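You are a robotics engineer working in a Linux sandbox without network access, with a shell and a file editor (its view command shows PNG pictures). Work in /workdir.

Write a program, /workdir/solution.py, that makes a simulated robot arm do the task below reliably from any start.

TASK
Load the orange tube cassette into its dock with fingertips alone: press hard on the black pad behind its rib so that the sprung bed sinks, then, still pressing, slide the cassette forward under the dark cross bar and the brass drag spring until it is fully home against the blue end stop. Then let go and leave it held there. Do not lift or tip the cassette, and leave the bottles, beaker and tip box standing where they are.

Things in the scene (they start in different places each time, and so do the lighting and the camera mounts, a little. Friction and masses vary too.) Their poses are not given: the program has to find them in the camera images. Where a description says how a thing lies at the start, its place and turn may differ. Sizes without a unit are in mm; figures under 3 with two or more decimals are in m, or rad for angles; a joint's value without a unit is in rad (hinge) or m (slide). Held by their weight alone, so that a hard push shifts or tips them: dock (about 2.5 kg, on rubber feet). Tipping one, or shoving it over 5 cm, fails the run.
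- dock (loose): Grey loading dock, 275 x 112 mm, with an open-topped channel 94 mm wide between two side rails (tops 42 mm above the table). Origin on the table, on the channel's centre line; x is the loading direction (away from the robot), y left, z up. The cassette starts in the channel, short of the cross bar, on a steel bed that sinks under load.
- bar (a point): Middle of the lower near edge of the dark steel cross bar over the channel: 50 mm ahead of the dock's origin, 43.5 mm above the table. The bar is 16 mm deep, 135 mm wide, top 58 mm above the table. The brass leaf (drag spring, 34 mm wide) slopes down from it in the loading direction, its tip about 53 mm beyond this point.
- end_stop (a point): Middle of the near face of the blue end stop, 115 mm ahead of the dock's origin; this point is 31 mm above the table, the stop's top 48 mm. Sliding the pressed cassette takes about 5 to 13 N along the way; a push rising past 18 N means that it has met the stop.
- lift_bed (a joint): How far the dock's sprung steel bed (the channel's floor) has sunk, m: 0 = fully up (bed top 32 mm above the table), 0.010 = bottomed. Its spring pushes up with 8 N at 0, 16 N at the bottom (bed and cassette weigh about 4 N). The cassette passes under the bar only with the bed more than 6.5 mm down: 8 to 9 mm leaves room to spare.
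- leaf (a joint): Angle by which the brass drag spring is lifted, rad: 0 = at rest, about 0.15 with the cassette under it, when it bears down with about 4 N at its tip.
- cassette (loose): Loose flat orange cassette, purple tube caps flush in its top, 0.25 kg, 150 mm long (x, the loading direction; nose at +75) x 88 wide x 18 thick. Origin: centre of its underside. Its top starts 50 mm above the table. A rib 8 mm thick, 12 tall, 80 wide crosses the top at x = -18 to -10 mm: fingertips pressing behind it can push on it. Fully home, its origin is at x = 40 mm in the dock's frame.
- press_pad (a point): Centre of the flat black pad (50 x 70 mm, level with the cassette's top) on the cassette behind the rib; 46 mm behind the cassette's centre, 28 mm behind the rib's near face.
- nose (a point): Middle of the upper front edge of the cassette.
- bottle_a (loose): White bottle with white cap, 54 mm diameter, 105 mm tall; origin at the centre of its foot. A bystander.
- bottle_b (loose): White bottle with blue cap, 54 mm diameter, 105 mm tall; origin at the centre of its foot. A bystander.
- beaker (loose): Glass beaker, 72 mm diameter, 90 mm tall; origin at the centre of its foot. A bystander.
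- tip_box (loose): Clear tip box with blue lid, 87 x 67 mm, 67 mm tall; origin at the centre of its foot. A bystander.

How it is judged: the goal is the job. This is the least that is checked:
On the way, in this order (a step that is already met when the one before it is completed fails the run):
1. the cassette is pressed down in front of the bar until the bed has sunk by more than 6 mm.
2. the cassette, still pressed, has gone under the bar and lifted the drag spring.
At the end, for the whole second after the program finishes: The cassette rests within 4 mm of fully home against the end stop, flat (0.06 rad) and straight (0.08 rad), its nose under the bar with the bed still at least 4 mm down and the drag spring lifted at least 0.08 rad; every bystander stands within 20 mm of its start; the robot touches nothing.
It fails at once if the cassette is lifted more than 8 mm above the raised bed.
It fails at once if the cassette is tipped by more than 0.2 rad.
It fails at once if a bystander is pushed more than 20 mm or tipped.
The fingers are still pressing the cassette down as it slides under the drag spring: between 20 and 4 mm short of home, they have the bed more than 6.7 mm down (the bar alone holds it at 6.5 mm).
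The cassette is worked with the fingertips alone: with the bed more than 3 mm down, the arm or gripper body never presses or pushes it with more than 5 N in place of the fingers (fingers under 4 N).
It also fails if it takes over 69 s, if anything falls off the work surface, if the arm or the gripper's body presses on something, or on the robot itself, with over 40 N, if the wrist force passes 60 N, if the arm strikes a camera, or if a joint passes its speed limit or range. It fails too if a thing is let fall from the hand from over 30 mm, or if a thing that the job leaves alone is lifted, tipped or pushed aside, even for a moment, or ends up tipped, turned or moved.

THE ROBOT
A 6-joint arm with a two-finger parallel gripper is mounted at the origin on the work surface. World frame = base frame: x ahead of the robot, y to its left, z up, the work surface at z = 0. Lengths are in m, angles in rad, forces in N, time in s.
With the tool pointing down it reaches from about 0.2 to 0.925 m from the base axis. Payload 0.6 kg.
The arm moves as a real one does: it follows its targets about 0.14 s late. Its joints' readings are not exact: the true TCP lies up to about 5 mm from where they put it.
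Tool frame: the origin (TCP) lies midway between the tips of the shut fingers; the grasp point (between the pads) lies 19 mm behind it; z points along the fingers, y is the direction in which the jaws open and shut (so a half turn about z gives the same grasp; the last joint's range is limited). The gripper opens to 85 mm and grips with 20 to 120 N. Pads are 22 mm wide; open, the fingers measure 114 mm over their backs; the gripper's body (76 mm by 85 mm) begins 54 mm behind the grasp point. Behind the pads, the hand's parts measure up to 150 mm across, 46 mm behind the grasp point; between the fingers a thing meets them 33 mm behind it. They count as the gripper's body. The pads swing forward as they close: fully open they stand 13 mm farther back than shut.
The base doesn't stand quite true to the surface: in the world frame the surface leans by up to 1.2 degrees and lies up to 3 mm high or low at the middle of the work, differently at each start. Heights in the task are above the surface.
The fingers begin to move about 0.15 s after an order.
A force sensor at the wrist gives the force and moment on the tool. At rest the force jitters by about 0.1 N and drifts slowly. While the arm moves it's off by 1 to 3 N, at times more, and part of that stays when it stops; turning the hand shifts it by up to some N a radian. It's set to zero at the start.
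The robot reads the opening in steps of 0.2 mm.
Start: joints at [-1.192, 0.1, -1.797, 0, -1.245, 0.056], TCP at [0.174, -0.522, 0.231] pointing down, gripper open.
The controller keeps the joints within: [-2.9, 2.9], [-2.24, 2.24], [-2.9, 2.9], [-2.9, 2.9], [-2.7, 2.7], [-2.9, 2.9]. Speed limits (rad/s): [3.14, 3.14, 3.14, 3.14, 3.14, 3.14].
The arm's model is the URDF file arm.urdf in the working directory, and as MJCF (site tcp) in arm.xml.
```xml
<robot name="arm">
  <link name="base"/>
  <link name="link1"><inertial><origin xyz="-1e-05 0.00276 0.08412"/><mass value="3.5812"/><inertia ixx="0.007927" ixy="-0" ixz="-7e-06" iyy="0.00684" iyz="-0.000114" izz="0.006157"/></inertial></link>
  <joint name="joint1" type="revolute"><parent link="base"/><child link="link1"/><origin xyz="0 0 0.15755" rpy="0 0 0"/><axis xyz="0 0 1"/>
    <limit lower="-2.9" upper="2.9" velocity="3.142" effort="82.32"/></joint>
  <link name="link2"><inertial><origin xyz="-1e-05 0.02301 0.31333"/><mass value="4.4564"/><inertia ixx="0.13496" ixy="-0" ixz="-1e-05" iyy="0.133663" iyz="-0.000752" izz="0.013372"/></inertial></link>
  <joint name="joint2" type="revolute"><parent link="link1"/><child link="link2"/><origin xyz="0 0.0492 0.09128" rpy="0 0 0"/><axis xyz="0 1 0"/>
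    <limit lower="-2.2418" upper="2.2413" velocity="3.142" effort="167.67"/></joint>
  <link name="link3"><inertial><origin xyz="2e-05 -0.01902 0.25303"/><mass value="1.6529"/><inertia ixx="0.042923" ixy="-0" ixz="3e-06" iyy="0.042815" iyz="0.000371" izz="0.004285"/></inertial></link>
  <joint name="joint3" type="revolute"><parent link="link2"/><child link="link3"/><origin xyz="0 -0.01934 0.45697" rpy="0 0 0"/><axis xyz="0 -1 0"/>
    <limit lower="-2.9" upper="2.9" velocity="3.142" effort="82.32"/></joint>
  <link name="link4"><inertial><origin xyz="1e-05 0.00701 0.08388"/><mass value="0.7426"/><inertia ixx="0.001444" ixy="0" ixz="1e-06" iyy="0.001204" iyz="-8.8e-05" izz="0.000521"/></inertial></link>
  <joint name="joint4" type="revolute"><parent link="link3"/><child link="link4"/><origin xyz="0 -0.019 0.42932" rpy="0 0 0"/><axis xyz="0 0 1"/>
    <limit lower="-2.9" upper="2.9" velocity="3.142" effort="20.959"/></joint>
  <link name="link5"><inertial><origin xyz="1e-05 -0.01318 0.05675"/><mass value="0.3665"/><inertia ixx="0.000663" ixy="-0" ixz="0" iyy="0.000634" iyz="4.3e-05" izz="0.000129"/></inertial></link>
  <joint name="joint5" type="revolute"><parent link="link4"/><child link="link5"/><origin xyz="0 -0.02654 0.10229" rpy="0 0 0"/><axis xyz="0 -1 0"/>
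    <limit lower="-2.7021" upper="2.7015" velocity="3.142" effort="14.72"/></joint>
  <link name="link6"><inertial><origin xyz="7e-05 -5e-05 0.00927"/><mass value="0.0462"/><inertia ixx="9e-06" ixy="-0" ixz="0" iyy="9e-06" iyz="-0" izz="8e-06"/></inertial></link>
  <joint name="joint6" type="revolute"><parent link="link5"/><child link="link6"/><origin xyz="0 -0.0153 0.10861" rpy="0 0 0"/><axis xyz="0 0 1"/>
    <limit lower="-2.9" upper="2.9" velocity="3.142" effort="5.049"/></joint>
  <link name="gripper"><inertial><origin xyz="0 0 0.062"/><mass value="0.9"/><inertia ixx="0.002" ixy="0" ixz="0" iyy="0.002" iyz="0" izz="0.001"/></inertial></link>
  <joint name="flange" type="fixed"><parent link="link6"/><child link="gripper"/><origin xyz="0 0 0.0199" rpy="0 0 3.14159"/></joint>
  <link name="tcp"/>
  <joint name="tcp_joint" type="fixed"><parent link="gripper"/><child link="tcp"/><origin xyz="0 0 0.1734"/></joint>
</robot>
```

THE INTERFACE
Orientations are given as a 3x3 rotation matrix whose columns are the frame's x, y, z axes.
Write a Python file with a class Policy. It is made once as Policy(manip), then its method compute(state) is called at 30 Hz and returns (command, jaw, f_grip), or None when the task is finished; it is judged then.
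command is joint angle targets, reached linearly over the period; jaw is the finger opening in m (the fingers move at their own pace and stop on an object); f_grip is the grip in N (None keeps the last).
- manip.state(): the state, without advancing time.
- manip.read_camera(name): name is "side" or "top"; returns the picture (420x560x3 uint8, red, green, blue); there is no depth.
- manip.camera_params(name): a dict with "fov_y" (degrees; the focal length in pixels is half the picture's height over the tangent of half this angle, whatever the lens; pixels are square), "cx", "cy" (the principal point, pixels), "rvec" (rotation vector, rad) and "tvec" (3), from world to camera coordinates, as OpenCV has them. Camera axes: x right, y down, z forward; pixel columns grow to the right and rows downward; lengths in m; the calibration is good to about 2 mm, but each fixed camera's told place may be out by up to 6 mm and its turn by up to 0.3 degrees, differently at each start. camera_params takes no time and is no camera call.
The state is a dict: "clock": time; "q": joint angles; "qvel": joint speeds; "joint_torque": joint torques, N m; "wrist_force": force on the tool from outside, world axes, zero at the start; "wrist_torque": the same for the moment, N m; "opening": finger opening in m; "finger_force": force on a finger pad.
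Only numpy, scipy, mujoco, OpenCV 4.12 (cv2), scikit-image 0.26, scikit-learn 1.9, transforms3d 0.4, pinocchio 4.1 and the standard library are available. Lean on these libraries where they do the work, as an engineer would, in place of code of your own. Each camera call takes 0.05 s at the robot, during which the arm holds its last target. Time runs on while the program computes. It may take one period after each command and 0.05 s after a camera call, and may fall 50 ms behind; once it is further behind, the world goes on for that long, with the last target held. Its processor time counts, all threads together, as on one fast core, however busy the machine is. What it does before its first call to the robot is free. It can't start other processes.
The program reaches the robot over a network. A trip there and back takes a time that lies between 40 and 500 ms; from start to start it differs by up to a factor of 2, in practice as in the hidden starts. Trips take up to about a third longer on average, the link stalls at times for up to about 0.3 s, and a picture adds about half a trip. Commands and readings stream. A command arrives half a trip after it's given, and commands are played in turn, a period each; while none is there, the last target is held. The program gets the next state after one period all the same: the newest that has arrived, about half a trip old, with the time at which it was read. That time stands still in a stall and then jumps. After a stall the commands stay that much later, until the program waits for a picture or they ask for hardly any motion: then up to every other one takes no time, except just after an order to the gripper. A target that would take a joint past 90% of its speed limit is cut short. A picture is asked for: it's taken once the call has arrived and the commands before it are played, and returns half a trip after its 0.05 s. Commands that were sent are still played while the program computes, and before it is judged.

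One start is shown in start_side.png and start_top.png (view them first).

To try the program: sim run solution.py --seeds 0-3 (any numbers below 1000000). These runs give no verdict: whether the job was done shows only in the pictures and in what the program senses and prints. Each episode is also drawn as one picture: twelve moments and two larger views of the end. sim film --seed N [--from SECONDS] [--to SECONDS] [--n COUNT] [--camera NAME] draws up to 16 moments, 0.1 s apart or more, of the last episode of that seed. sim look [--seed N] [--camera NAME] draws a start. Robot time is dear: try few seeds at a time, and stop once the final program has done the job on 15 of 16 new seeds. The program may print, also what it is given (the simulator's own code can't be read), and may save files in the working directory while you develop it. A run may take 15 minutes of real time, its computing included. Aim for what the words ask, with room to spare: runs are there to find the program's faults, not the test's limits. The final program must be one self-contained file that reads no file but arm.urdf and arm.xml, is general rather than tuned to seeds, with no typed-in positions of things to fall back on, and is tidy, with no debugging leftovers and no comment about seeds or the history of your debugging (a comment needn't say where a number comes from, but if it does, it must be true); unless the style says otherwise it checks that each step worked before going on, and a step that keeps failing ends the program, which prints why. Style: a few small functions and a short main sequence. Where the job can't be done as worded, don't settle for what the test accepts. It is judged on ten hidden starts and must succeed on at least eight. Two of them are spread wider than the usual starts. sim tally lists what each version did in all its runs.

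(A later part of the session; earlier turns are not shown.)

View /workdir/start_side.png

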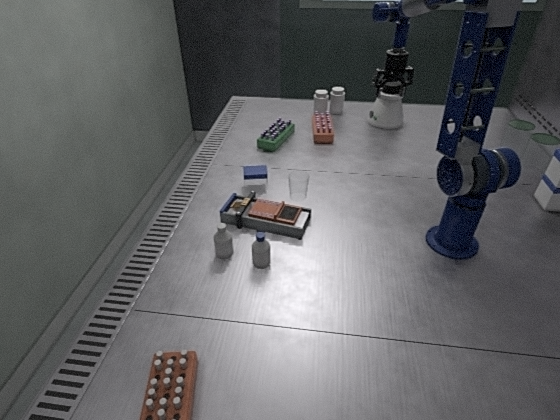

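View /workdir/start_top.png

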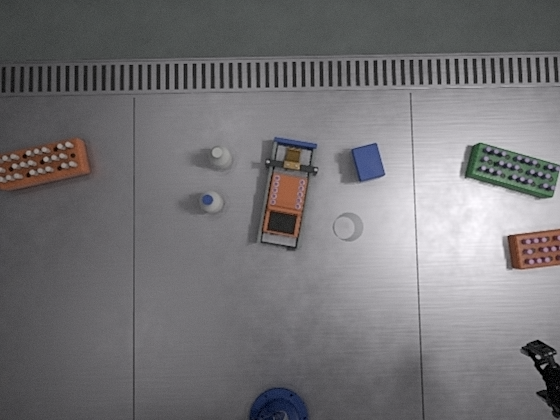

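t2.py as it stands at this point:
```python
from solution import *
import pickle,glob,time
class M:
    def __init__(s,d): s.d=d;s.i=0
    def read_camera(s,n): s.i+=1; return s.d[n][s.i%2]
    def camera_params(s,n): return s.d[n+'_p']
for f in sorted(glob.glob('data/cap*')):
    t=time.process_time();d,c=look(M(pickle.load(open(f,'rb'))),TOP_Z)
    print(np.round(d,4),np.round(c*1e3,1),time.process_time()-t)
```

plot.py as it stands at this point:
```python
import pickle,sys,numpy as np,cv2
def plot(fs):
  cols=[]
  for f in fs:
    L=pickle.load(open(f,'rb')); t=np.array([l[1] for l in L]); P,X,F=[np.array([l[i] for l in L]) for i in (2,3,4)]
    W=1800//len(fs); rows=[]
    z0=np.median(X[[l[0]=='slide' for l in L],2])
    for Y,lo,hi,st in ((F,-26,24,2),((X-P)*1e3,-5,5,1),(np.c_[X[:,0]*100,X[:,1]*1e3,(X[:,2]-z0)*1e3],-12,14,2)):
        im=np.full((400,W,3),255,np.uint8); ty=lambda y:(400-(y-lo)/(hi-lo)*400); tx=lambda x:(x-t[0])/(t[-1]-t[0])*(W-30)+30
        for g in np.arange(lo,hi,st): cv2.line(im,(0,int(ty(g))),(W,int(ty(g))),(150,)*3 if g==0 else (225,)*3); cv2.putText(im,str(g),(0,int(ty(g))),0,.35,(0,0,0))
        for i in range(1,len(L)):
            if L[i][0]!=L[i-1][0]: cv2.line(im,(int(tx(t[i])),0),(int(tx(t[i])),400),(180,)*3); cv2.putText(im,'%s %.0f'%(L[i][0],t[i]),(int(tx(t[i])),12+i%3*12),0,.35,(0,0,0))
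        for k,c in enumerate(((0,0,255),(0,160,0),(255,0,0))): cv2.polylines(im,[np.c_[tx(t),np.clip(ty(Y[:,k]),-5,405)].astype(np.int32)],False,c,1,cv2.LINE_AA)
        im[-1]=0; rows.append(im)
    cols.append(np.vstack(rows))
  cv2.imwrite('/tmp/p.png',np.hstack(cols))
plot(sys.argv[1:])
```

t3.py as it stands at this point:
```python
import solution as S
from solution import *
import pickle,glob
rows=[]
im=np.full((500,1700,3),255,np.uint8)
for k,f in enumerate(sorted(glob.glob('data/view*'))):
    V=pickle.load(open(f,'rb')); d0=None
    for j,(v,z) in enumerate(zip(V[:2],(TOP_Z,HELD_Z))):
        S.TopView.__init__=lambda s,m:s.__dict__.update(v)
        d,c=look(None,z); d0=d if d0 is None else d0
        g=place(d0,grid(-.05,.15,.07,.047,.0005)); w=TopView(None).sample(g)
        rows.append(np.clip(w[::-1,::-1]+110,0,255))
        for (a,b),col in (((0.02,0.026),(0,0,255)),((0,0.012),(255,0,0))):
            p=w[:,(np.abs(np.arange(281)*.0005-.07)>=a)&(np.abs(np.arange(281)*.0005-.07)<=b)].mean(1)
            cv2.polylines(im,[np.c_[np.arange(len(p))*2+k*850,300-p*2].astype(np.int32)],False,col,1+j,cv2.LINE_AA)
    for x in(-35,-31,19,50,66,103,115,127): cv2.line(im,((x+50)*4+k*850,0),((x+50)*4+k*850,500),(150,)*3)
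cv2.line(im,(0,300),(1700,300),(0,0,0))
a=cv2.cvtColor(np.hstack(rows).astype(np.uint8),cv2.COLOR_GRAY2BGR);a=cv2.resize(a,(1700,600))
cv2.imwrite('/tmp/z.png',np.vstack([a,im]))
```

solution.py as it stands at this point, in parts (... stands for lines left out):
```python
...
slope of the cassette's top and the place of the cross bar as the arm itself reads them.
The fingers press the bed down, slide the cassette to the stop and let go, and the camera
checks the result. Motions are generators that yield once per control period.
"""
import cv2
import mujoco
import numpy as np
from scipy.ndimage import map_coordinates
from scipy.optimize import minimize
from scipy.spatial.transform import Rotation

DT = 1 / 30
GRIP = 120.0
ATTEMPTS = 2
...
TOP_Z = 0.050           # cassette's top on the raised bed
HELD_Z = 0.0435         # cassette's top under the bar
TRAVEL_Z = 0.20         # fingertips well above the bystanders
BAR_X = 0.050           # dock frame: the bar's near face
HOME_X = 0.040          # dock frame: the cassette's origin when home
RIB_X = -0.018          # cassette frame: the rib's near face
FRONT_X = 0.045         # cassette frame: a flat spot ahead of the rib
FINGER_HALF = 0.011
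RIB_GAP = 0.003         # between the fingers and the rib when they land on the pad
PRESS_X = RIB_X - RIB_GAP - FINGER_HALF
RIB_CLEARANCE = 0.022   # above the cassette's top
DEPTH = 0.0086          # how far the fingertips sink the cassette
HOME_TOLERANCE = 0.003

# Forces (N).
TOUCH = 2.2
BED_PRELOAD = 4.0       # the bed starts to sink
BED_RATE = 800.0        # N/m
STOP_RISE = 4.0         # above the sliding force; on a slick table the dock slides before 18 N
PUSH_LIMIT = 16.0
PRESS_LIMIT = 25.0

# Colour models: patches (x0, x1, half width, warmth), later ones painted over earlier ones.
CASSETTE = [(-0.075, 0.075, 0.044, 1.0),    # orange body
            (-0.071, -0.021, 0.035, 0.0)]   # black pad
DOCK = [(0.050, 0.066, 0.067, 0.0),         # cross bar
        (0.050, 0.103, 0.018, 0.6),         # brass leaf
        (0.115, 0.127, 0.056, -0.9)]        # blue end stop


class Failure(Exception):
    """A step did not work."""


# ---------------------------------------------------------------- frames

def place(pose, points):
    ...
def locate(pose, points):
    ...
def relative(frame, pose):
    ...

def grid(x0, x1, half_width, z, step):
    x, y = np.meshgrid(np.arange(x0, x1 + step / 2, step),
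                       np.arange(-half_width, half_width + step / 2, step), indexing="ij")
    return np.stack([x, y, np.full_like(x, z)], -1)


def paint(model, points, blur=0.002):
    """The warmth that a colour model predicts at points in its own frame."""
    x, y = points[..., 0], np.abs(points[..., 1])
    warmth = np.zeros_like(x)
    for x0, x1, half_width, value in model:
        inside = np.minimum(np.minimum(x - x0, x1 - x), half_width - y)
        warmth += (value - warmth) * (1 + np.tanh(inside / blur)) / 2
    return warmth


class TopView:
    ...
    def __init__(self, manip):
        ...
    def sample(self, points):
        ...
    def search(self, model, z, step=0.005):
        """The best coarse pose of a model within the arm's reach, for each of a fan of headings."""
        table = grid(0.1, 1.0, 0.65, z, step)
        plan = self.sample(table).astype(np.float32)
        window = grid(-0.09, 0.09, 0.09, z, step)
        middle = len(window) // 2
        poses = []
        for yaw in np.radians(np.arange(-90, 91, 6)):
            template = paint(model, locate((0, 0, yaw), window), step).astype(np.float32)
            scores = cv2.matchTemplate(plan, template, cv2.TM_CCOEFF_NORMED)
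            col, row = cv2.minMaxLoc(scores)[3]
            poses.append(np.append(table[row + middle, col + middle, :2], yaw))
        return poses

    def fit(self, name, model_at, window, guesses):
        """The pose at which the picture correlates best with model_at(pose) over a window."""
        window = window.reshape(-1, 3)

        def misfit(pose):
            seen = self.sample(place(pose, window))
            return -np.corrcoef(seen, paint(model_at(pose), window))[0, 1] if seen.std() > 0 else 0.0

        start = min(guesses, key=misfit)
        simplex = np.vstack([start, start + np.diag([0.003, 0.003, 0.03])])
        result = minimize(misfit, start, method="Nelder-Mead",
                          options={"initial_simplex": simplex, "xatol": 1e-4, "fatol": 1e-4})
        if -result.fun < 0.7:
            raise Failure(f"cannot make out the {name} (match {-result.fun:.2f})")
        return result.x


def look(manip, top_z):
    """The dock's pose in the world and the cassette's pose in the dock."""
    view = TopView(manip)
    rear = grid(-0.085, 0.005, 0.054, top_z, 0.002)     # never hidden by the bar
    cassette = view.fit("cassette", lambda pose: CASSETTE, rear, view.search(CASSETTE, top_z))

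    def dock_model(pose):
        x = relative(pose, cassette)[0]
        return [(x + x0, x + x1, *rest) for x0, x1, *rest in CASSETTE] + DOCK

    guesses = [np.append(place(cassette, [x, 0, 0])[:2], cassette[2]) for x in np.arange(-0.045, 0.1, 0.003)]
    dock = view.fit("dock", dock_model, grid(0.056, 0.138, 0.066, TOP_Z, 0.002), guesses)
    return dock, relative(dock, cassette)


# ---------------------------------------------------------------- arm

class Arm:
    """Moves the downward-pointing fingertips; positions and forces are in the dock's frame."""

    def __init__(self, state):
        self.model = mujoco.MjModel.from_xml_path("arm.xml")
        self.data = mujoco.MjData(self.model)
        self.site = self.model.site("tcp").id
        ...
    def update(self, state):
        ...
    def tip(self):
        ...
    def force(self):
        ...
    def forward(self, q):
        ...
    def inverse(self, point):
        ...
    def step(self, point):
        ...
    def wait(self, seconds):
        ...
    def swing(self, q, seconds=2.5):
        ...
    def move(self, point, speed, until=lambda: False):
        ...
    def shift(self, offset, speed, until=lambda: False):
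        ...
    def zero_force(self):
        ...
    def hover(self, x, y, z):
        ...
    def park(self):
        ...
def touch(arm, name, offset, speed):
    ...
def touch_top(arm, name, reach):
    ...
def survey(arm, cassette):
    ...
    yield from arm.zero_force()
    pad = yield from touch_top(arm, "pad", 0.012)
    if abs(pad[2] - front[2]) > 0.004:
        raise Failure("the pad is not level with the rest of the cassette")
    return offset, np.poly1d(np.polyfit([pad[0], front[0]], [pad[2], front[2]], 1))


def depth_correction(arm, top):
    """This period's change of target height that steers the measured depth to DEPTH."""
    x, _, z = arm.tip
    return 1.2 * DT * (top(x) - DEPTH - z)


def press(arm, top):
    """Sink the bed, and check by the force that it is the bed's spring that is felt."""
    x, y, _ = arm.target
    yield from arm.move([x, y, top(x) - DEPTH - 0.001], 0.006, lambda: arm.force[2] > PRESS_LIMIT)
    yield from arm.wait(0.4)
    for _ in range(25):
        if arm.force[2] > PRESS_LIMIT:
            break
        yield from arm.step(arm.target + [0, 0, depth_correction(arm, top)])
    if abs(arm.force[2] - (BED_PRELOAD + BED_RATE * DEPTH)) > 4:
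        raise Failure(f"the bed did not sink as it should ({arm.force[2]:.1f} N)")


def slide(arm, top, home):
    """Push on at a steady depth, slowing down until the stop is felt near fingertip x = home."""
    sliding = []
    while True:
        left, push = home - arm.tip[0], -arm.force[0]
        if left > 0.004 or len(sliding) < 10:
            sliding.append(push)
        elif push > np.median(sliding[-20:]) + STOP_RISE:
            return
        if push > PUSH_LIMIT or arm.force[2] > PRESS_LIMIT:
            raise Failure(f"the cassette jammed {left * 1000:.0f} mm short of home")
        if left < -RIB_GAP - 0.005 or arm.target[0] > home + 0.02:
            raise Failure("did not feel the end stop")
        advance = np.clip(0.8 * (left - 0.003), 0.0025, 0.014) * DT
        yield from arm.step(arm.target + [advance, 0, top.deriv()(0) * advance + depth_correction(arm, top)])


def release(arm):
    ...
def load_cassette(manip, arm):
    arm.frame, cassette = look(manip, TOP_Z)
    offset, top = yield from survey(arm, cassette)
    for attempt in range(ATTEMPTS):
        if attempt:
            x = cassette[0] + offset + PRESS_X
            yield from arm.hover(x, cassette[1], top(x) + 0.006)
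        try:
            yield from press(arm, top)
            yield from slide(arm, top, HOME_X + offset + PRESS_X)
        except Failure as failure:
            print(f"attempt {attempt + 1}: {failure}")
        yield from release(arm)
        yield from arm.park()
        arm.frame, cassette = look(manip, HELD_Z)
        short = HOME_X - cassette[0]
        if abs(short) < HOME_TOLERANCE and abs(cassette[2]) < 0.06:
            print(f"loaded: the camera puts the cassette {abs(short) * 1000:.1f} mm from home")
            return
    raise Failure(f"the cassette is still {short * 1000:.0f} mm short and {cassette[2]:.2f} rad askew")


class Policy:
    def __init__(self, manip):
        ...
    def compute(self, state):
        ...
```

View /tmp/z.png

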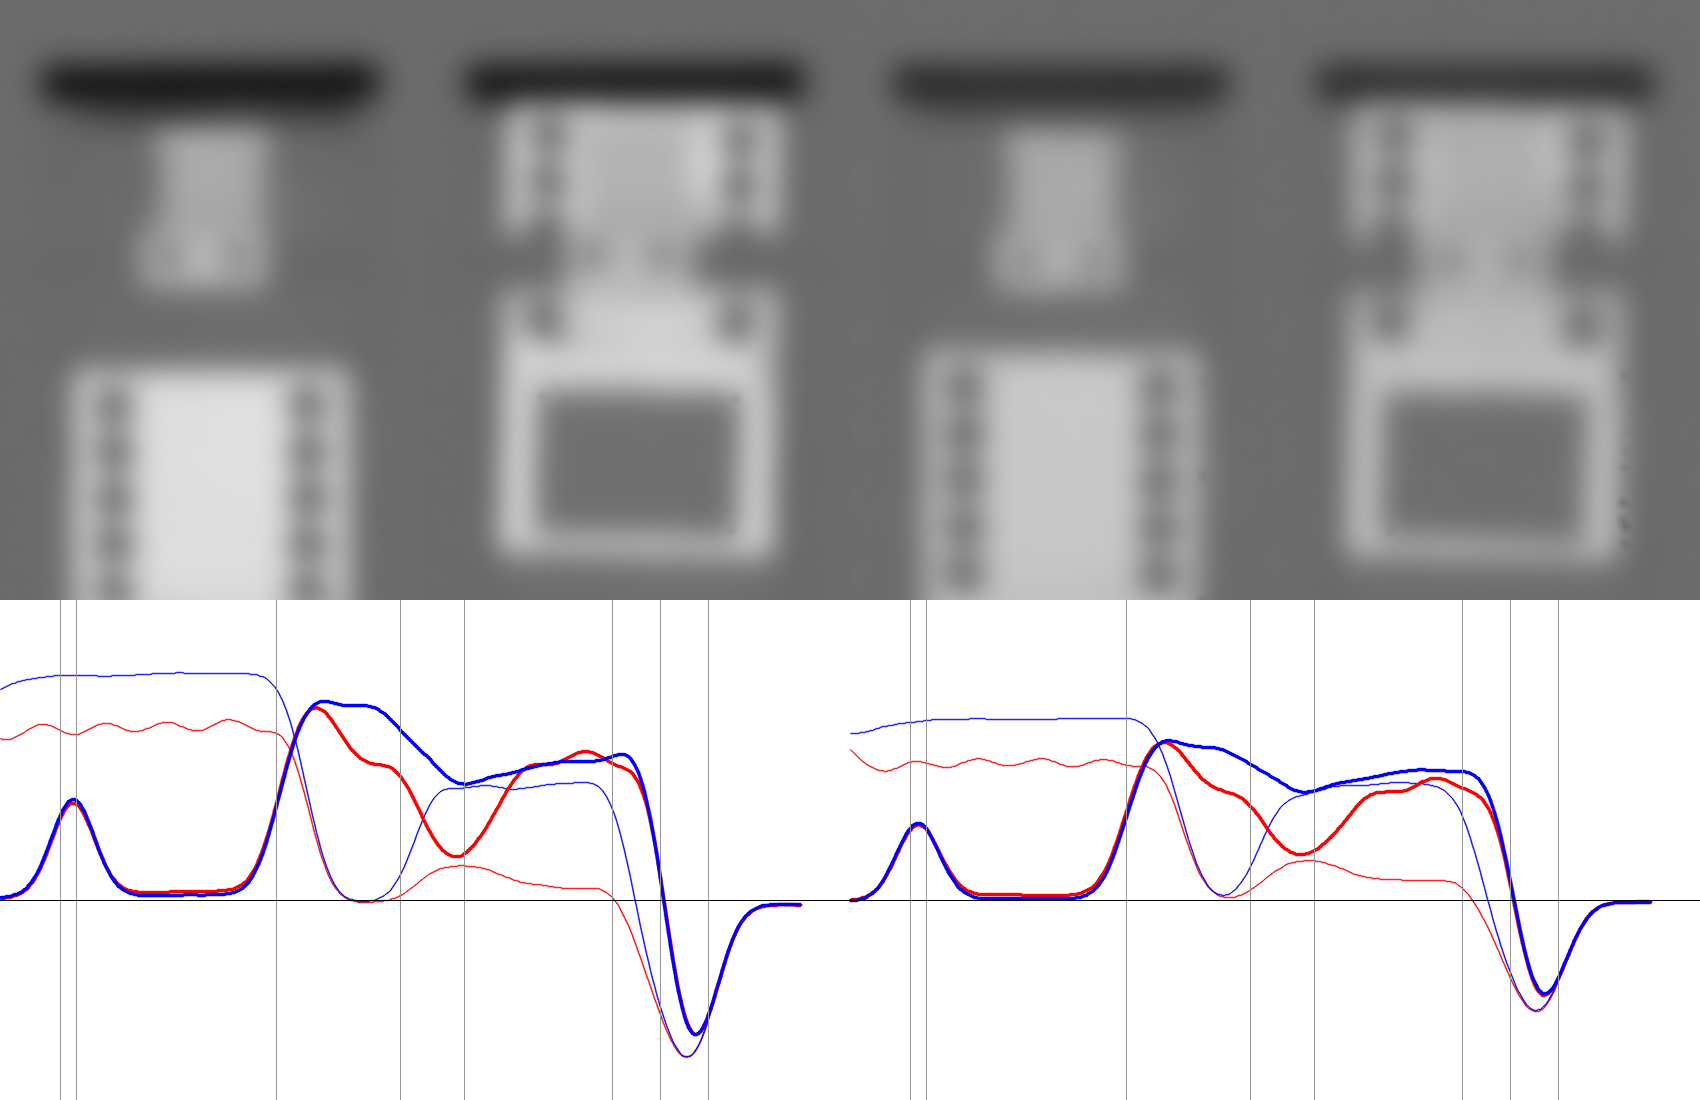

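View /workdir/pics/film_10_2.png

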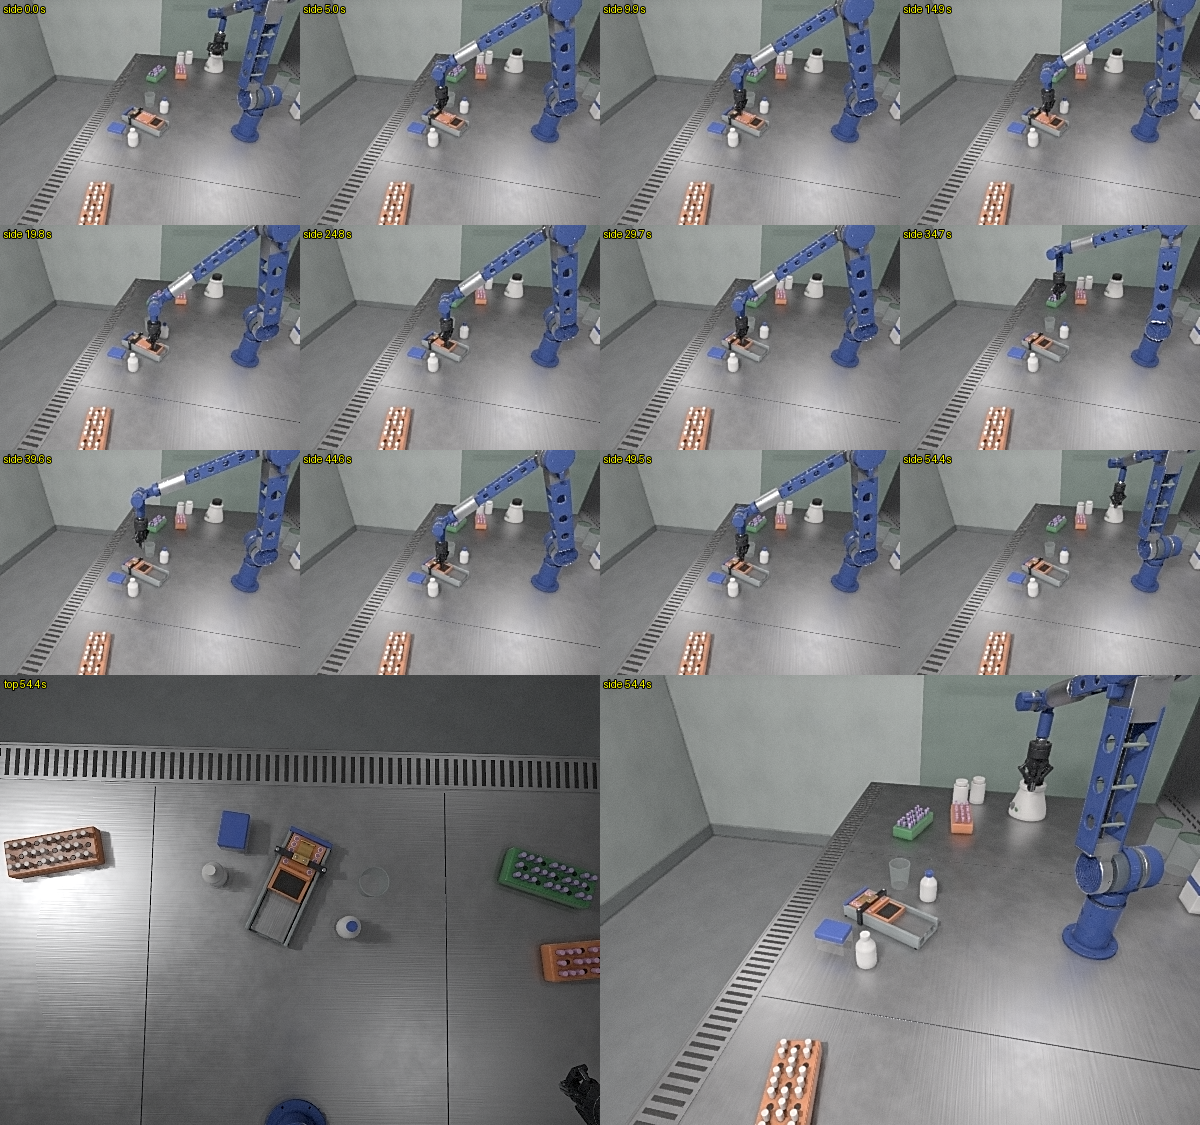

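```bash
cd /workdir; python - <<'E'
s=open('solution.py').read()
def rep(a,b):
    global s
    assert s.count(a)==1,a
    s=s.replace(a,b)
rep("import map_coordinates","import gaussian_filter, map_coordinates")
rep('''def paint(model, points, blur=0.002):
    """The warmth that a colour model predicts at points in its own frame."""
    x, y = points[..., 0], np.abs(points[..., 1])
''','''def paint(model, points):
    """The warmth that a colour model predicts on a square grid of points in its own frame."""
    step = np.linalg.norm(points[1, 0] - points[0, 0])
    x, y = points[..., 0], np.abs(points[..., 1])
''')
rep('''(1 + np.tanh(inside / blur)) / 2
    return warmth
''','''np.clip(0.5 + inside / step, 0, 1)
    return gaussian_filter(warmth, COLOUR_BLUR / step, mode="nearest")
''')
rep("window), step).astype","window)).astype")
rep('''        window = window.reshape(-1, 3)

        def misfit(pose):
            seen = self.sample(place(pose, window))
            return -np.corrcoef(seen, paint(model_at(pose), window))[0, 1] if seen.std() > 0 else 0.0
''','''        def misfit(pose):
            seen = self.sample(place(pose, window)).ravel()
            expected = paint(model_at(pose), window).ravel()
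            return -np.corrcoef(seen, expected)[0, 1] if seen.std() > 0 else 0.0
''')
rep('''            (-0.071, -0.021, 0.035, 0.0)]   # black pad
''','''            (-0.071, -0.021, 0.035, 0.0),   # black pad
            (-0.008, 0.070, 0.039, 0.5),    # two rows of tube caps
            (-0.010, 0.072, 0.025, 1.0)]    # orange between the rows
''')
rep('''        (0.050, 0.103, 0.018, 0.6),         # brass leaf
''','''        (0.050, 0.068, 0.021, 0.6),         # brass clamp
        (0.066, 0.103, 0.017, 0.6),         # brass leaf
''')
rep('''# blue end stop
''','''# blue end stop
COLOUR_BLUR = 0.004     # m on the table, over which the camera smears colour
''')
rep("grid(0.056, 0.138, 0.066, TOP_Z","grid(0.056, 0.142, 0.070, TOP_Z")
rep("grid(-0.085, 0.005, 0.054, top_z","grid(-0.088, 0.000, 0.058, top_z")
rep('''    if abs(arm.force[2] - (BED_PRELOAD + BED_RATE * DEPTH)) > 4:''','''    if not PRESS_RANGE[0] < arm.force[2] < PRESS_RANGE[1]:''')
rep('''PUSH_LIMIT =''','''PRESS_RANGE = (5.0, 16.0)   # the sunk bed pushes back with 11 N, or 7 N under the drag spring
PUSH_LIMIT =''')
open('solution.py','w').write(s)
E
cat > t4.py <<'E'
import solution as S
from solution import *
import pickle,glob,time
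mz=S.minimize
def m2(*a,**k):
    r=mz(*a,**k); print('%.3f'%-r.fun,end=' '); return r
S.minimize=m2
for k,f in enumerate(sorted(glob.glob('data/view*'))):
    V=pickle.load(open(f,'rb')); d0=None
    for j,(v,z) in enumerate(zip(V[:2],(TOP_Z,HELD_Z))):
        S.TopView.__init__=lambda s,m:s.__dict__.update(v)
        t=time.process_time();d,c=look(None,z); d0=d if d0 is None else d0
        print(d.round(4),(c*1e3).round(1),(relative(d0,d)*1e3).round(1),round(time.process_time()-t,2))
E
python t4.py; python t2.py
```

```text
0.986 0.982 [0.5088 0.2648 0.4402] [-49.5  -0.4   6.6] [0. 0. 0.] 0.47
0.982 0.971 [0.5104 0.2631 0.4449] [ 40.4   1.8 -19.5] [ 0.7 -2.2  4.7] 0.44
0.990 0.978 [ 0.6017  0.0235 -0.4125] [-44.    0.4  -0.4] [0. 0. 0.] 0.44
0.984 0.962 [ 0.6024  0.0232 -0.4194] [ 39.2   0.9 -11.7] [ 0.8  0.  -6.9] 0.44
[ 0.5828 -0.1599 -0.4802] [-37.7   2.2   6.4] 0.3857078330000001
[ 0.532  -0.0923  0.0836] [-57.1   0.1  -0.5] 0.32475596500000004
[0.5088 0.2648 0.4405] [-49.5  -0.4   6.9] 0.35685212899999996
[ 0.6017  0.0235 -0.4127] [-44.    0.4  -0.4] 0.33151369899999983
[ 0.549   0.0567 -0.2231] [-56.9  -0.3  -3.1] 0.345482214
[ 0.593  -0.0619 -0.4199] [-42.5  -0.1 -14.6] 0.3644196929999999
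```

```bash
cd /workdir; python - <<'E'
s=open('solution.py').read()
def rep(a,b):
    global s
    assert s.count(a)==1,a
    s=s.replace(a,b)
rep("-result.fun < 0.7:","-result.fun < 0.8:")
rep('''def look(manip, top_z):
    """The dock's pose in the world and the cassette's pose in the dock."""
    view = TopView(manip)
''','''def find_poses(view, top_z):
    """The dock's pose in the world and the cassette's pose in the dock."""
''')
rep('''    return dock, relative(dock, cassette)
''','''    return dock, relative(dock, cassette)


def look(manip, top_z):
    """Find the poses, taking fresh pictures if that fails."""
    for _ in range(3):
        try:
            return find_poses(TopView(manip), top_z)
        except Failure as failure:
            print(failure)
    raise Failure("the top camera does not show the cassette in its dock")
''')
rep('''def depth_correction(arm, top):
    """This period's change of target height that steers the measured depth to DEPTH."""
    x, _, z = arm.tip
    return 1.2 * DT * (top(x) - DEPTH - z)
''','''def depth(arm, top):
    """How far the fingertips have sunk the cassette."""
    x, _, z = arm.tip
    return top(x) - z


def advance(arm, top, distance):
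    """Go forward along the bed for one period, steering the depth towards DEPTH."""
    rise = top.deriv()(0) * distance + DEPTH_GAIN * DT * (depth(arm, top) - DEPTH)
    yield from arm.step(arm.target + [distance, 0, rise])
''')
rep("yield from arm.step(arm.target + [0, 0, depth_correction(arm, top)])","yield from advance(arm, top, 0)")
rep('''        advance = np.clip(0.8 * (left - 0.003), 0.0025, 0.014) * DT
        yield from arm.step(arm.target + [advance, 0, top.deriv()(0) * advance + depth_correction(arm, top)])
''','''        speed = np.clip(0.8 * (left - 0.003), 0.0025, 0.014)
        yield from advance(arm, top, speed * DT if depths[-1] > MIN_DEPTH else 0)
''')
rep('''    sliding = []
    while True:
        left, push = home - arm.tip[0], -arm.force[0]
''','''    sliding, depths = [], []
    while True:
        left, push = home - arm.tip[0], -arm.force[0]
        depths.append(depth(arm, top))
''')
rep('''STOP_RISE:
            return
''','''STOP_RISE:
            print(f"met the stop with {push:.1f} N, the bed {min(depths) * 1000:.1f} to "
                  f"{max(depths) * 1000:.1f} mm down on the way")
            return
''')
rep('''HOME_TOLERANCE = 0.003
''','''MIN_DEPTH = 0.0076      # the slide pauses while it is shallower than this
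DEPTH_GAIN = 1.2        # 1/s, low enough for the link's delay
HOME_TOLERANCE = 0.0025
''')
rep('''    offset, top = yield from survey(arm, cassette)
    for attempt in range(ATTEMPTS):
        if attempt:
            x = cassette[0] + offset + PRESS_X
            yield from arm.hover(x, cassette[1], top(x) + 0.006)
        try:
''','''    offset = top = None
    for attempt in range(ATTEMPTS):
        try:
            if top is None:
                offset, top = yield from survey(arm, cassette)
            else:
                x = cassette[0] + offset + PRESS_X
                yield from arm.hover(x, cassette[1], top(x) + 0.006)
''')
open('solution.py','w').write(s)
E
for s in $(seq 100 123); do sim look --seed $s --camera top; done | tail -3; python -c "
import cv2,glob
print([(f,cv2.imread(f).shape) for f in glob.glob('pics/look*')][:3])"
```

```text
picture: /workdir/pics/look_22.png
picture: /workdir/pics/look_23.png
picture: /workdir/pics/look_24.png
[('pics/look_22.png', (420, 560, 3)), ('pics/look_18.png', (420, 560, 3)), ('pics/look_12.png', (420, 560, 3))]
```

```bash
cd /workdir; cat > t5.py <<'E'
import solution as S
from solution import *
import pickle,glob
p=pickle.load(open('data/cap_5_12395.pkl','rb'))['top_p']
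mz=S.minimize
def m2(*a,**k):
    r=mz(*a,**k); print('%.3f'%-r.fun,end=' '); return r
S.minimize=m2
class M:
    def read_camera(s,n): return im[...,::-1]
    def camera_params(s,n): return p
out=[]
for i in range(1,25):
    im=cv2.imread('pics/look_%d.png'%i); d,c=look(M(),TOP_Z); print(d.round(3),(c*1e3).round(1)); v=TopView(M())
    def pr(P):
        s=place(d,P)@v.rotation.T+v.shift; return (v.focal*s[:,:2]/s[:,2:]+v.centre).round().astype(np.int32)
    o=im.copy(); cv2.polylines(o,[pr([[c[0]+PAD,0,.05] for PAD in(-.046,)]+[[.115,0,.05]])],False,(0,255,0))
    out.append(o[90:310,130:430])
cv2.imwrite('/tmp/z.png',np.vstack([np.hstack(out[i:i+6]) for i in range(0,24,6)]))
E
python t5.py
```

View /tmp/z.png

```text
0.980 0.982 [ 0.543  0.087 -0.426] [-37.3   0.1  11.6]
0.982 0.983 [ 0.636 -0.06   0.095] [-57.6   1.1 -12.8]
0.989 0.979 [ 0.572  0.053 -0.169] [-40.6  -0.4  -4.2]
0.976 0.981 [ 0.499 -0.19   0.391] [-41.6  -0.2  -5.9]
0.988 0.983 [ 0.58   0.059 -0.371] [-54.4  -0.1  -1.7]
0.979 0.950 [ 0.593  0.193 -0.003] [-53.6  -1.    4.9]
0.990 0.986 [ 0.589 -0.045  0.006] [-34.9  -0.4  -6.1]
0.985 0.983 [0.579 0.036 0.25 ] [-46.1  -0.9   9. ]
0.977 0.942 [ 0.584  0.01  -0.167] [-57.4  -0.9  12.5]
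0.984 0.982 [ 0.543  0.135 -0.185] [-48.4  -1.9   7. ]
0.985 0.982 [ 0.568 -0.113  0.024] [-55.9   1.1  -4.9]
0.982 0.983 [ 0.5   -0.102  0.187] [-40.4  -0.6  16.7]
0.985 0.956 [ 0.58   0.138 -0.487] [-60.7  -0.    9.6]
0.981 0.977 [ 0.559 -0.004  0.115] [-47.7  -0.8 -11.4]
0.982 0.988 [ 0.541 -0.04   0.2  ] [-49.6   0.3   2.7]
0.978 0.946 [ 0.612 -0.067  0.354] [-65.1  -0.2  -3.7]
0.983 0.988 [0.579 0.095 0.491] [-53.7   0.5   5.1]
0.988 0.959 [ 0.519 -0.045 -0.122] [-49.   -0.3  -3.9]
0.983 0.984 [ 0.572  0.164 -0.248] [-49.3  -1.1  17.8]
0.985 0.987 [ 0.585  0.098 -0.348] [-45.6  -1.7  -6.4]
0.984 0.978 [ 0.525 -0.212  0.185] [-44.7   0.8   1.9]
0.987 0.964 [ 0.499 -0.098  0.109] [-46.2   0.4   1.8]
0.987 0.986 [ 0.536 -0.032 -0.257] [-37.9  -0.2  -4.3]
0.986 0.983 [ 0.509 -0.236 -0.299] [-53.4   0.8  -0.5]
```

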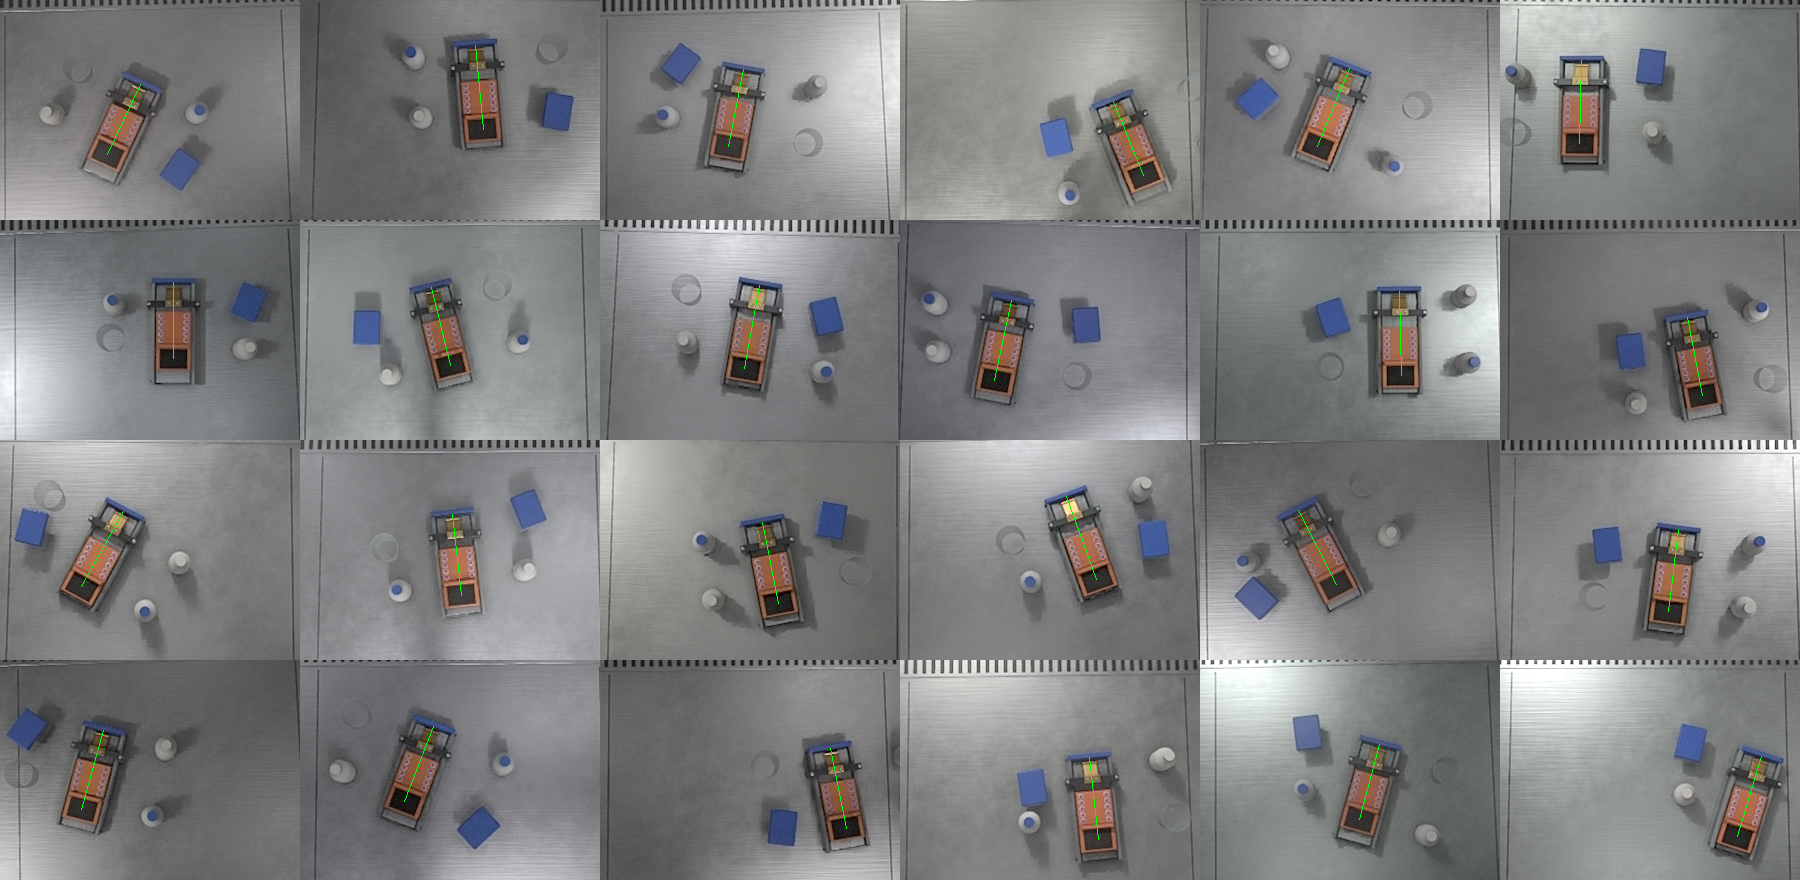

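```bash
cd /workdir; rm data/run_*; cat solution.py logtail.py > logged.py && sim run logged.py --seeds 115-116; sim run logged.py --seeds 120; python plot.py data/run_*
```

View /tmp/p.png

```text
seed 115: ran (41.68 s, 0.28 s of it while the program computed)
  peaks (forces smoothed over 0.04 s; joint_speed as a share of its limit): {'wrist_N': 14.23, 'joint_speed': 0.27}
  printed:
    look [ 0.5752 -0.075   0.3262] [-5.8293e+01 -1.5700e-01 -4.0000e-03]
    offset -2.9 slope -0.0244 z 47.7
    met the stop with 8.0 N, the bed 8.3 to 9.3 mm down on the way
    look [ 0.5753 -0.076   0.3272] [ 4.1038e+01 -5.0200e-01 -7.0000e-03]
    loaded: the camera puts the cassette 1.0 mm from home
    5752_750 depth 8.3..9.3 stop at +1.2 push med 3.7 max 7.8, all max 9.3 Fz 8.1..12.1 Fy 0.9 bar 6.5
    dock moved [-0.219 -0.944  0.001]
seed 116: ran (40.28 s, 0.27 s of it while the program computed)
  peaks (forces smoothed over 0.04 s; joint_speed as a share of its limit): {'wrist_N': 13.68, 'joint_speed': 0.34}
  printed:
    look [0.5535 0.0809 0.4481] [-4.6204e+01  5.8900e-01  4.0000e-03]
    offset -2.0 slope 0.0026 z 51.8
    met the stop with 8.3 N, the bed 8.5 to 9.4 mm down on the way
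    look [0.5542 0.0801 0.4516] [ 4.0724e+01  7.1000e-02 -7.0000e-03]
    loaded: the camera puts the cassette 0.7 mm from home
    5535_809 depth 8.5..9.4 stop at +1.0 push med 4.1 max 8.0, all max 9.4 Fz 7.2..11.3 Fy 1.1 bar 6.2
    dock moved [ 0.225 -1.001  0.004]
seed 115 drawn, picture: /workdir/pics/film_12_115.png
seed 116 drawn, picture: /workdir/pics/film_12_116.png
2 run
seed 120: ran (39.51 s, 0.34 s of it while the program computed)
  peaks (forces smoothed over 0.04 s; joint_speed as a share of its limit): {'wrist_N': 12.47, 'joint_speed': 0.2}
  printed:
    look [ 0.5133 -0.2341  0.1627] [-4.4697e+01  4.3200e-01  2.0000e-03]
    offset -3.0 slope -0.0129 z 48.9
    met the stop with 7.9 N, the bed 8.4 to 9.3 mm down on the way
    look [ 0.5128 -0.2314  0.1566] [ 3.9684e+01 -2.0620e+00  1.8000e-02]
    loaded: the camera puts the cassette 0.3 mm from home
    5133_2340 depth 8.4..9.3 stop at +0.0 push med 3.5 max 7.5, all max 8.8 Fz 6.8..11.2 Fy 1.3 bar 7.0
    dock moved [-0.055  2.701 -0.006]
seed 120 drawn, picture: /workdir/pics/film_13_120.png
1 run
```

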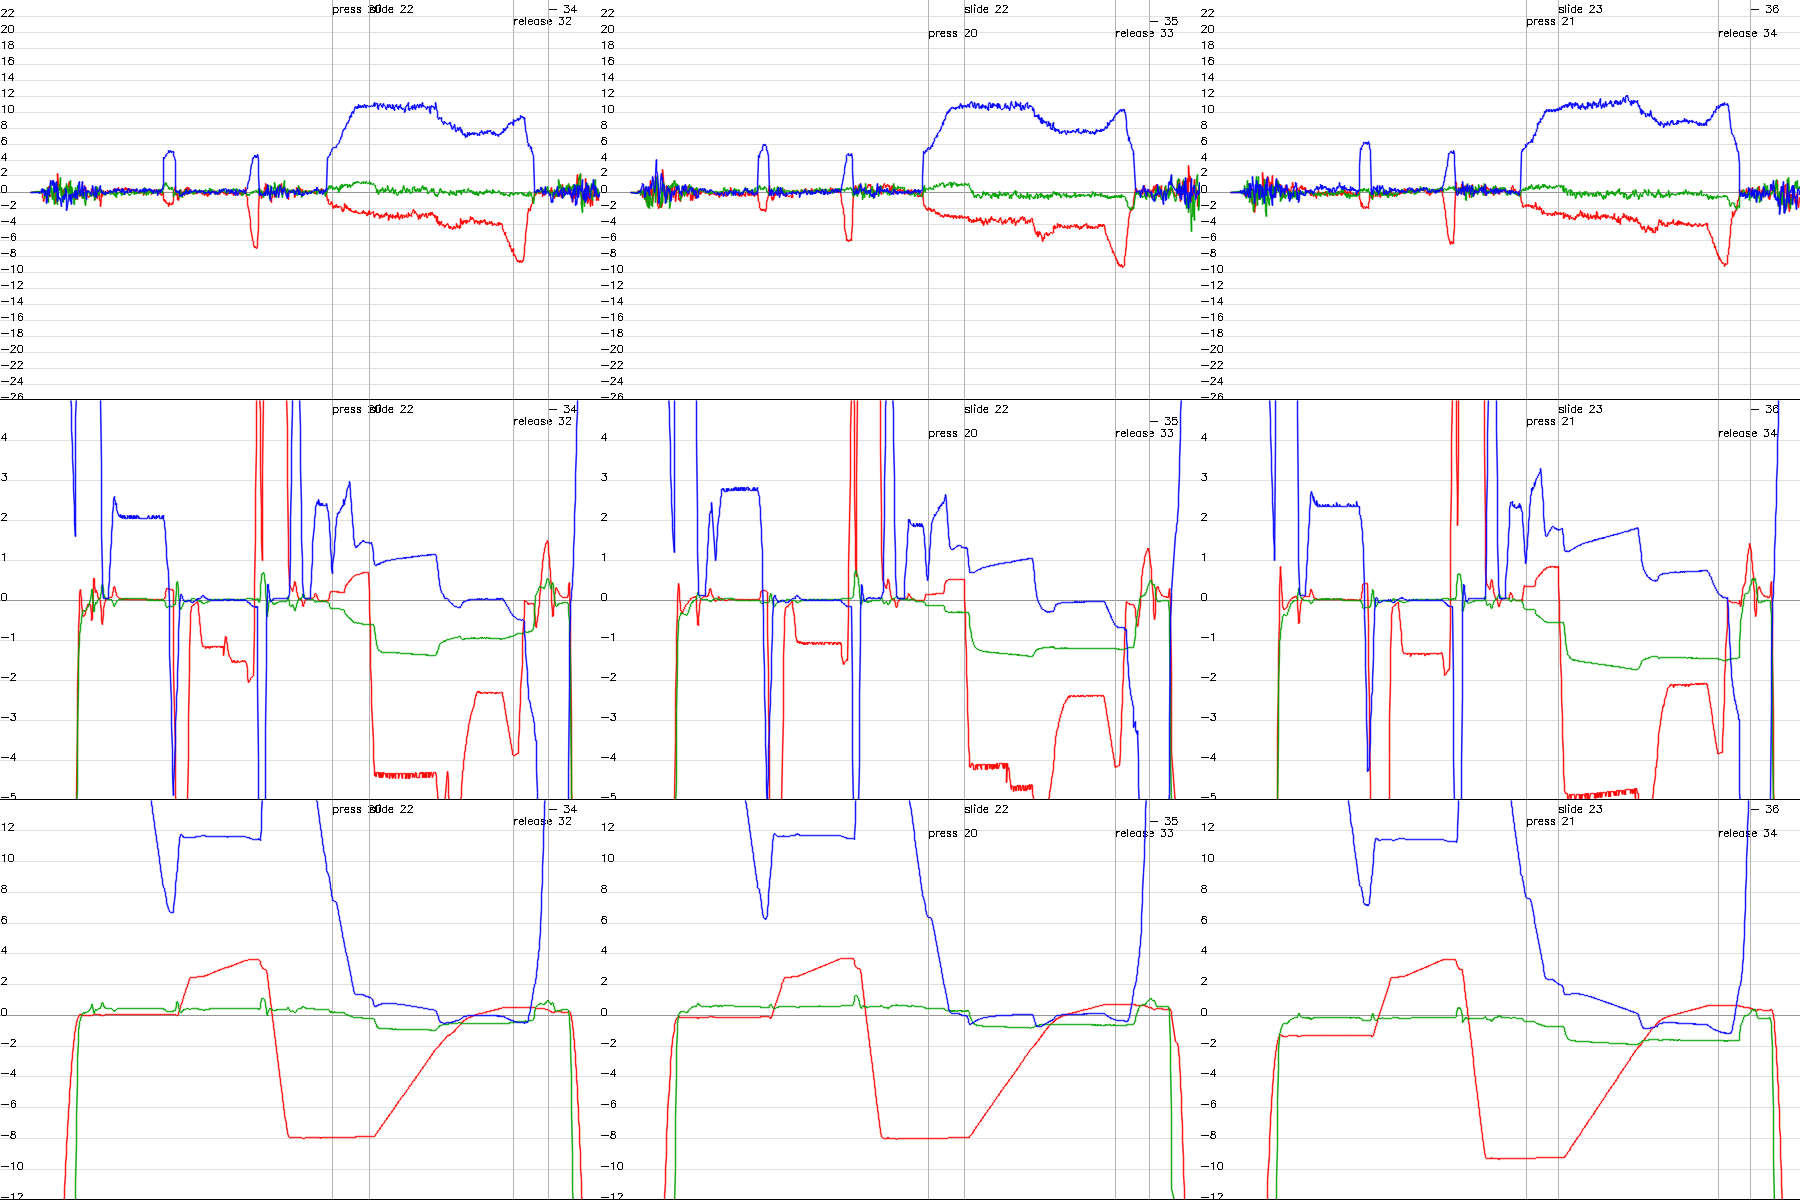

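```bash
cd /workdir; python -c "
import pickle,numpy as np,glob
np.set_printoptions(precision=2,suppress=True,linewidth=200)
for f in sorted(glob.glob('data/run_*')):
  L=pickle.load(open(f,'rb'));print(f)
  last=-9
  for i,l in enumerate(L):
    if l[0]=='survey' and l[4][2]>2.2 and l[3][2]<.06 and abs(l[4][0])<2 and l[1]>last+5:
      last=l[1]; print(' '.join('%.2f:%.2f/%.1f'%(m[1],m[3][2]*1e3,m[4][2]) for m in L[i-3:i+14]))
  S=[l for l in L if l[0]=='slide']
  for k in range(0,len(S)-20,25): print(np.mean([np.r_[l[3]*1e3,l[4]] for l in S[k:k+25]],0))
"
```

```text
data/run_5133_2340.pkl
8.71:49.16/0.5 8.75:48.86/0.3 8.78:48.70/1.1 8.82:48.60/4.3 8.84:48.56/4.2 8.88:48.46/4.4 8.92:48.29/4.5 8.95:48.12/4.6 8.98:47.90/4.6 9.02:47.66/4.7 9.05:47.45/4.8 9.08:47.29/4.9 9.11:47.21/5.2 9.15:47.11/5.1 9.18:47.05/4.9 9.21:47.04/5.0 9.24:47.03/5.1
19.48:50.13/0.4 19.52:49.90/0.2 19.54:49.73/0.4 19.58:49.58/4.3 19.62:49.49/4.3 19.64:49.41/4.5 19.68:49.24/4.6 19.72:49.06/4.7 19.75:48.85/4.6 19.78:48.60/4.9 19.82:48.35/5.0 19.85:48.13/5.2 19.88:47.96/5.4 19.91:47.87/5.4 19.94:47.79/5.5 19.98:47.75/5.6 20.02:47.73/5.6
[-76.97  -0.48  41.13  -2.79   0.57  10.82]
[-66.3   -0.88  41.08  -2.98   0.22  10.68]
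[-54.62  -0.9   41.03  -3.03   0.03  10.55]
[-42.99  -0.92  40.9   -2.78   0.25  10.63]
[-31.29  -0.94  40.76  -2.88   0.26  10.64]
[-20.26  -0.79  40.23  -3.59  -0.05   9.69]
[-11.98  -0.54  39.88  -4.39  -0.11   8.28]
[-3.99 -0.52 40.18 -3.85  0.11  7.41]
[ 0.38 -0.52 40.31 -3.58 -0.1   7.31]
[ 2.64 -0.52 40.29 -3.88  0.01  7.45]
[ 4.53 -0.53 40.23 -4.6  -0.19  7.5 ]
data/run_5535_809.pkl
8.53:51.90/-0.3 8.55:51.72/-0.1 8.59:51.43/0.6 8.62:51.37/4.3 8.66:51.32/4.5 8.68:51.26/4.4 8.72:51.10/4.7 8.75:50.97/4.9 8.78:50.76/5.1 8.82:50.44/5.2 8.86:50.18/5.2 8.89:49.92/5.2 8.93:49.70/5.6 8.96:49.55/6.0 8.99:49.46/6.0 9.03:49.39/5.8 9.05:49.37/6.0
19.62:51.37/0.2 19.66:51.08/0.1 19.69:50.86/1.7 19.73:50.78/4.6 19.76:50.70/5.0 19.79:50.59/5.0 19.82:50.47/4.9 19.86:50.23/5.0 19.89:50.01/5.2 19.93:49.80/5.1 19.96:49.64/5.1 19.98:49.56/5.5 20.02:49.49/5.5 20.05:49.47/5.5 20.09:49.46/5.6 20.12:49.45/5.4 20.16:49.45/5.3
[-77.43  -0.13  42.75  -3.45   0.3   10.84]
[-66.61  -0.68  42.9   -3.64  -0.35  10.68]
[-54.95  -0.73  43.05  -3.48  -0.41  10.78]
[-43.47  -0.76  43.1   -3.63  -0.35  10.64]
[-32.16  -0.79  43.14  -3.52  -0.44  10.73]
[-20.96  -0.76  42.9   -4.22  -0.56  10.23]
[-10.61  -0.6   42.52  -5.37  -0.51   8.72]
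[-2.43 -0.61 43.01 -4.47 -0.31  7.74]
[ 1.05 -0.61 43.16 -4.31 -0.47  7.51]
[ 3.19 -0.62 43.18 -4.31 -0.43  7.57]
[ 5.28 -0.62 43.19 -4.37 -0.34  7.51]
[ 6.85 -0.63 43.06 -5.47 -0.57  8.26]
data/run_5752_750.pkl
8.91:48.69/0.1 8.94:48.46/0.0 8.97:48.23/0.4 9.01:48.03/3.2 9.04:47.99/5.4 9.07:47.95/5.5 9.11:47.88/5.3 9.14:47.76/5.6 9.18:47.59/5.8 9.21:47.40/5.8 9.24:47.20/6.0 9.28:47.03/6.0 9.30:46.93/6.2 9.34:46.83/6.2 9.37:46.80/6.1 9.40:46.78/6.2 9.44:46.76/6.1
20.14:49.19/0.3 20.18:48.95/0.3 20.20:48.78/0.4 20.24:48.66/5.1 20.27:48.60/5.1 20.31:48.50/5.3 20.33:48.40/5.2 20.38:48.21/5.4 20.39:48.12/5.3 20.44:47.81/5.5 20.47:47.65/5.5 20.51:47.44/5.6 20.54:47.33/5.9 20.57:47.26/5.7 20.59:47.23/5.8 20.64:47.20/5.9 20.68:47.18/6.1
[-90.73  -1.08  41.2   -2.89   0.33  10.7 ]
[-80.38  -1.67  40.98  -3.    -0.29  10.81]
[-68.68  -1.72  40.83  -3.09  -0.25  10.8 ]
[-57.    -1.77  40.57  -3.03  -0.38  10.92]
[-45.3   -1.81  40.29  -3.24  -0.12  11.08]
[-33.59  -1.85  40.01  -3.28  -0.39  11.45]
[-22.2   -1.84  39.56  -3.72  -0.31  10.86]
[-11.8   -1.61  38.76  -4.68  -0.18   9.59]
[-3.37 -1.59 39.02 -4.13 -0.35  8.59]
[ 0.17 -1.6  39.1  -3.91 -0.29  8.63]
[ 2.28 -1.6  39.06 -3.97 -0.12  8.86]
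[ 4.37 -1.61 39.02 -4.15 -0.19  8.64]
[ 6.08 -1.62 38.87 -4.96 -0.54  9.04]
```

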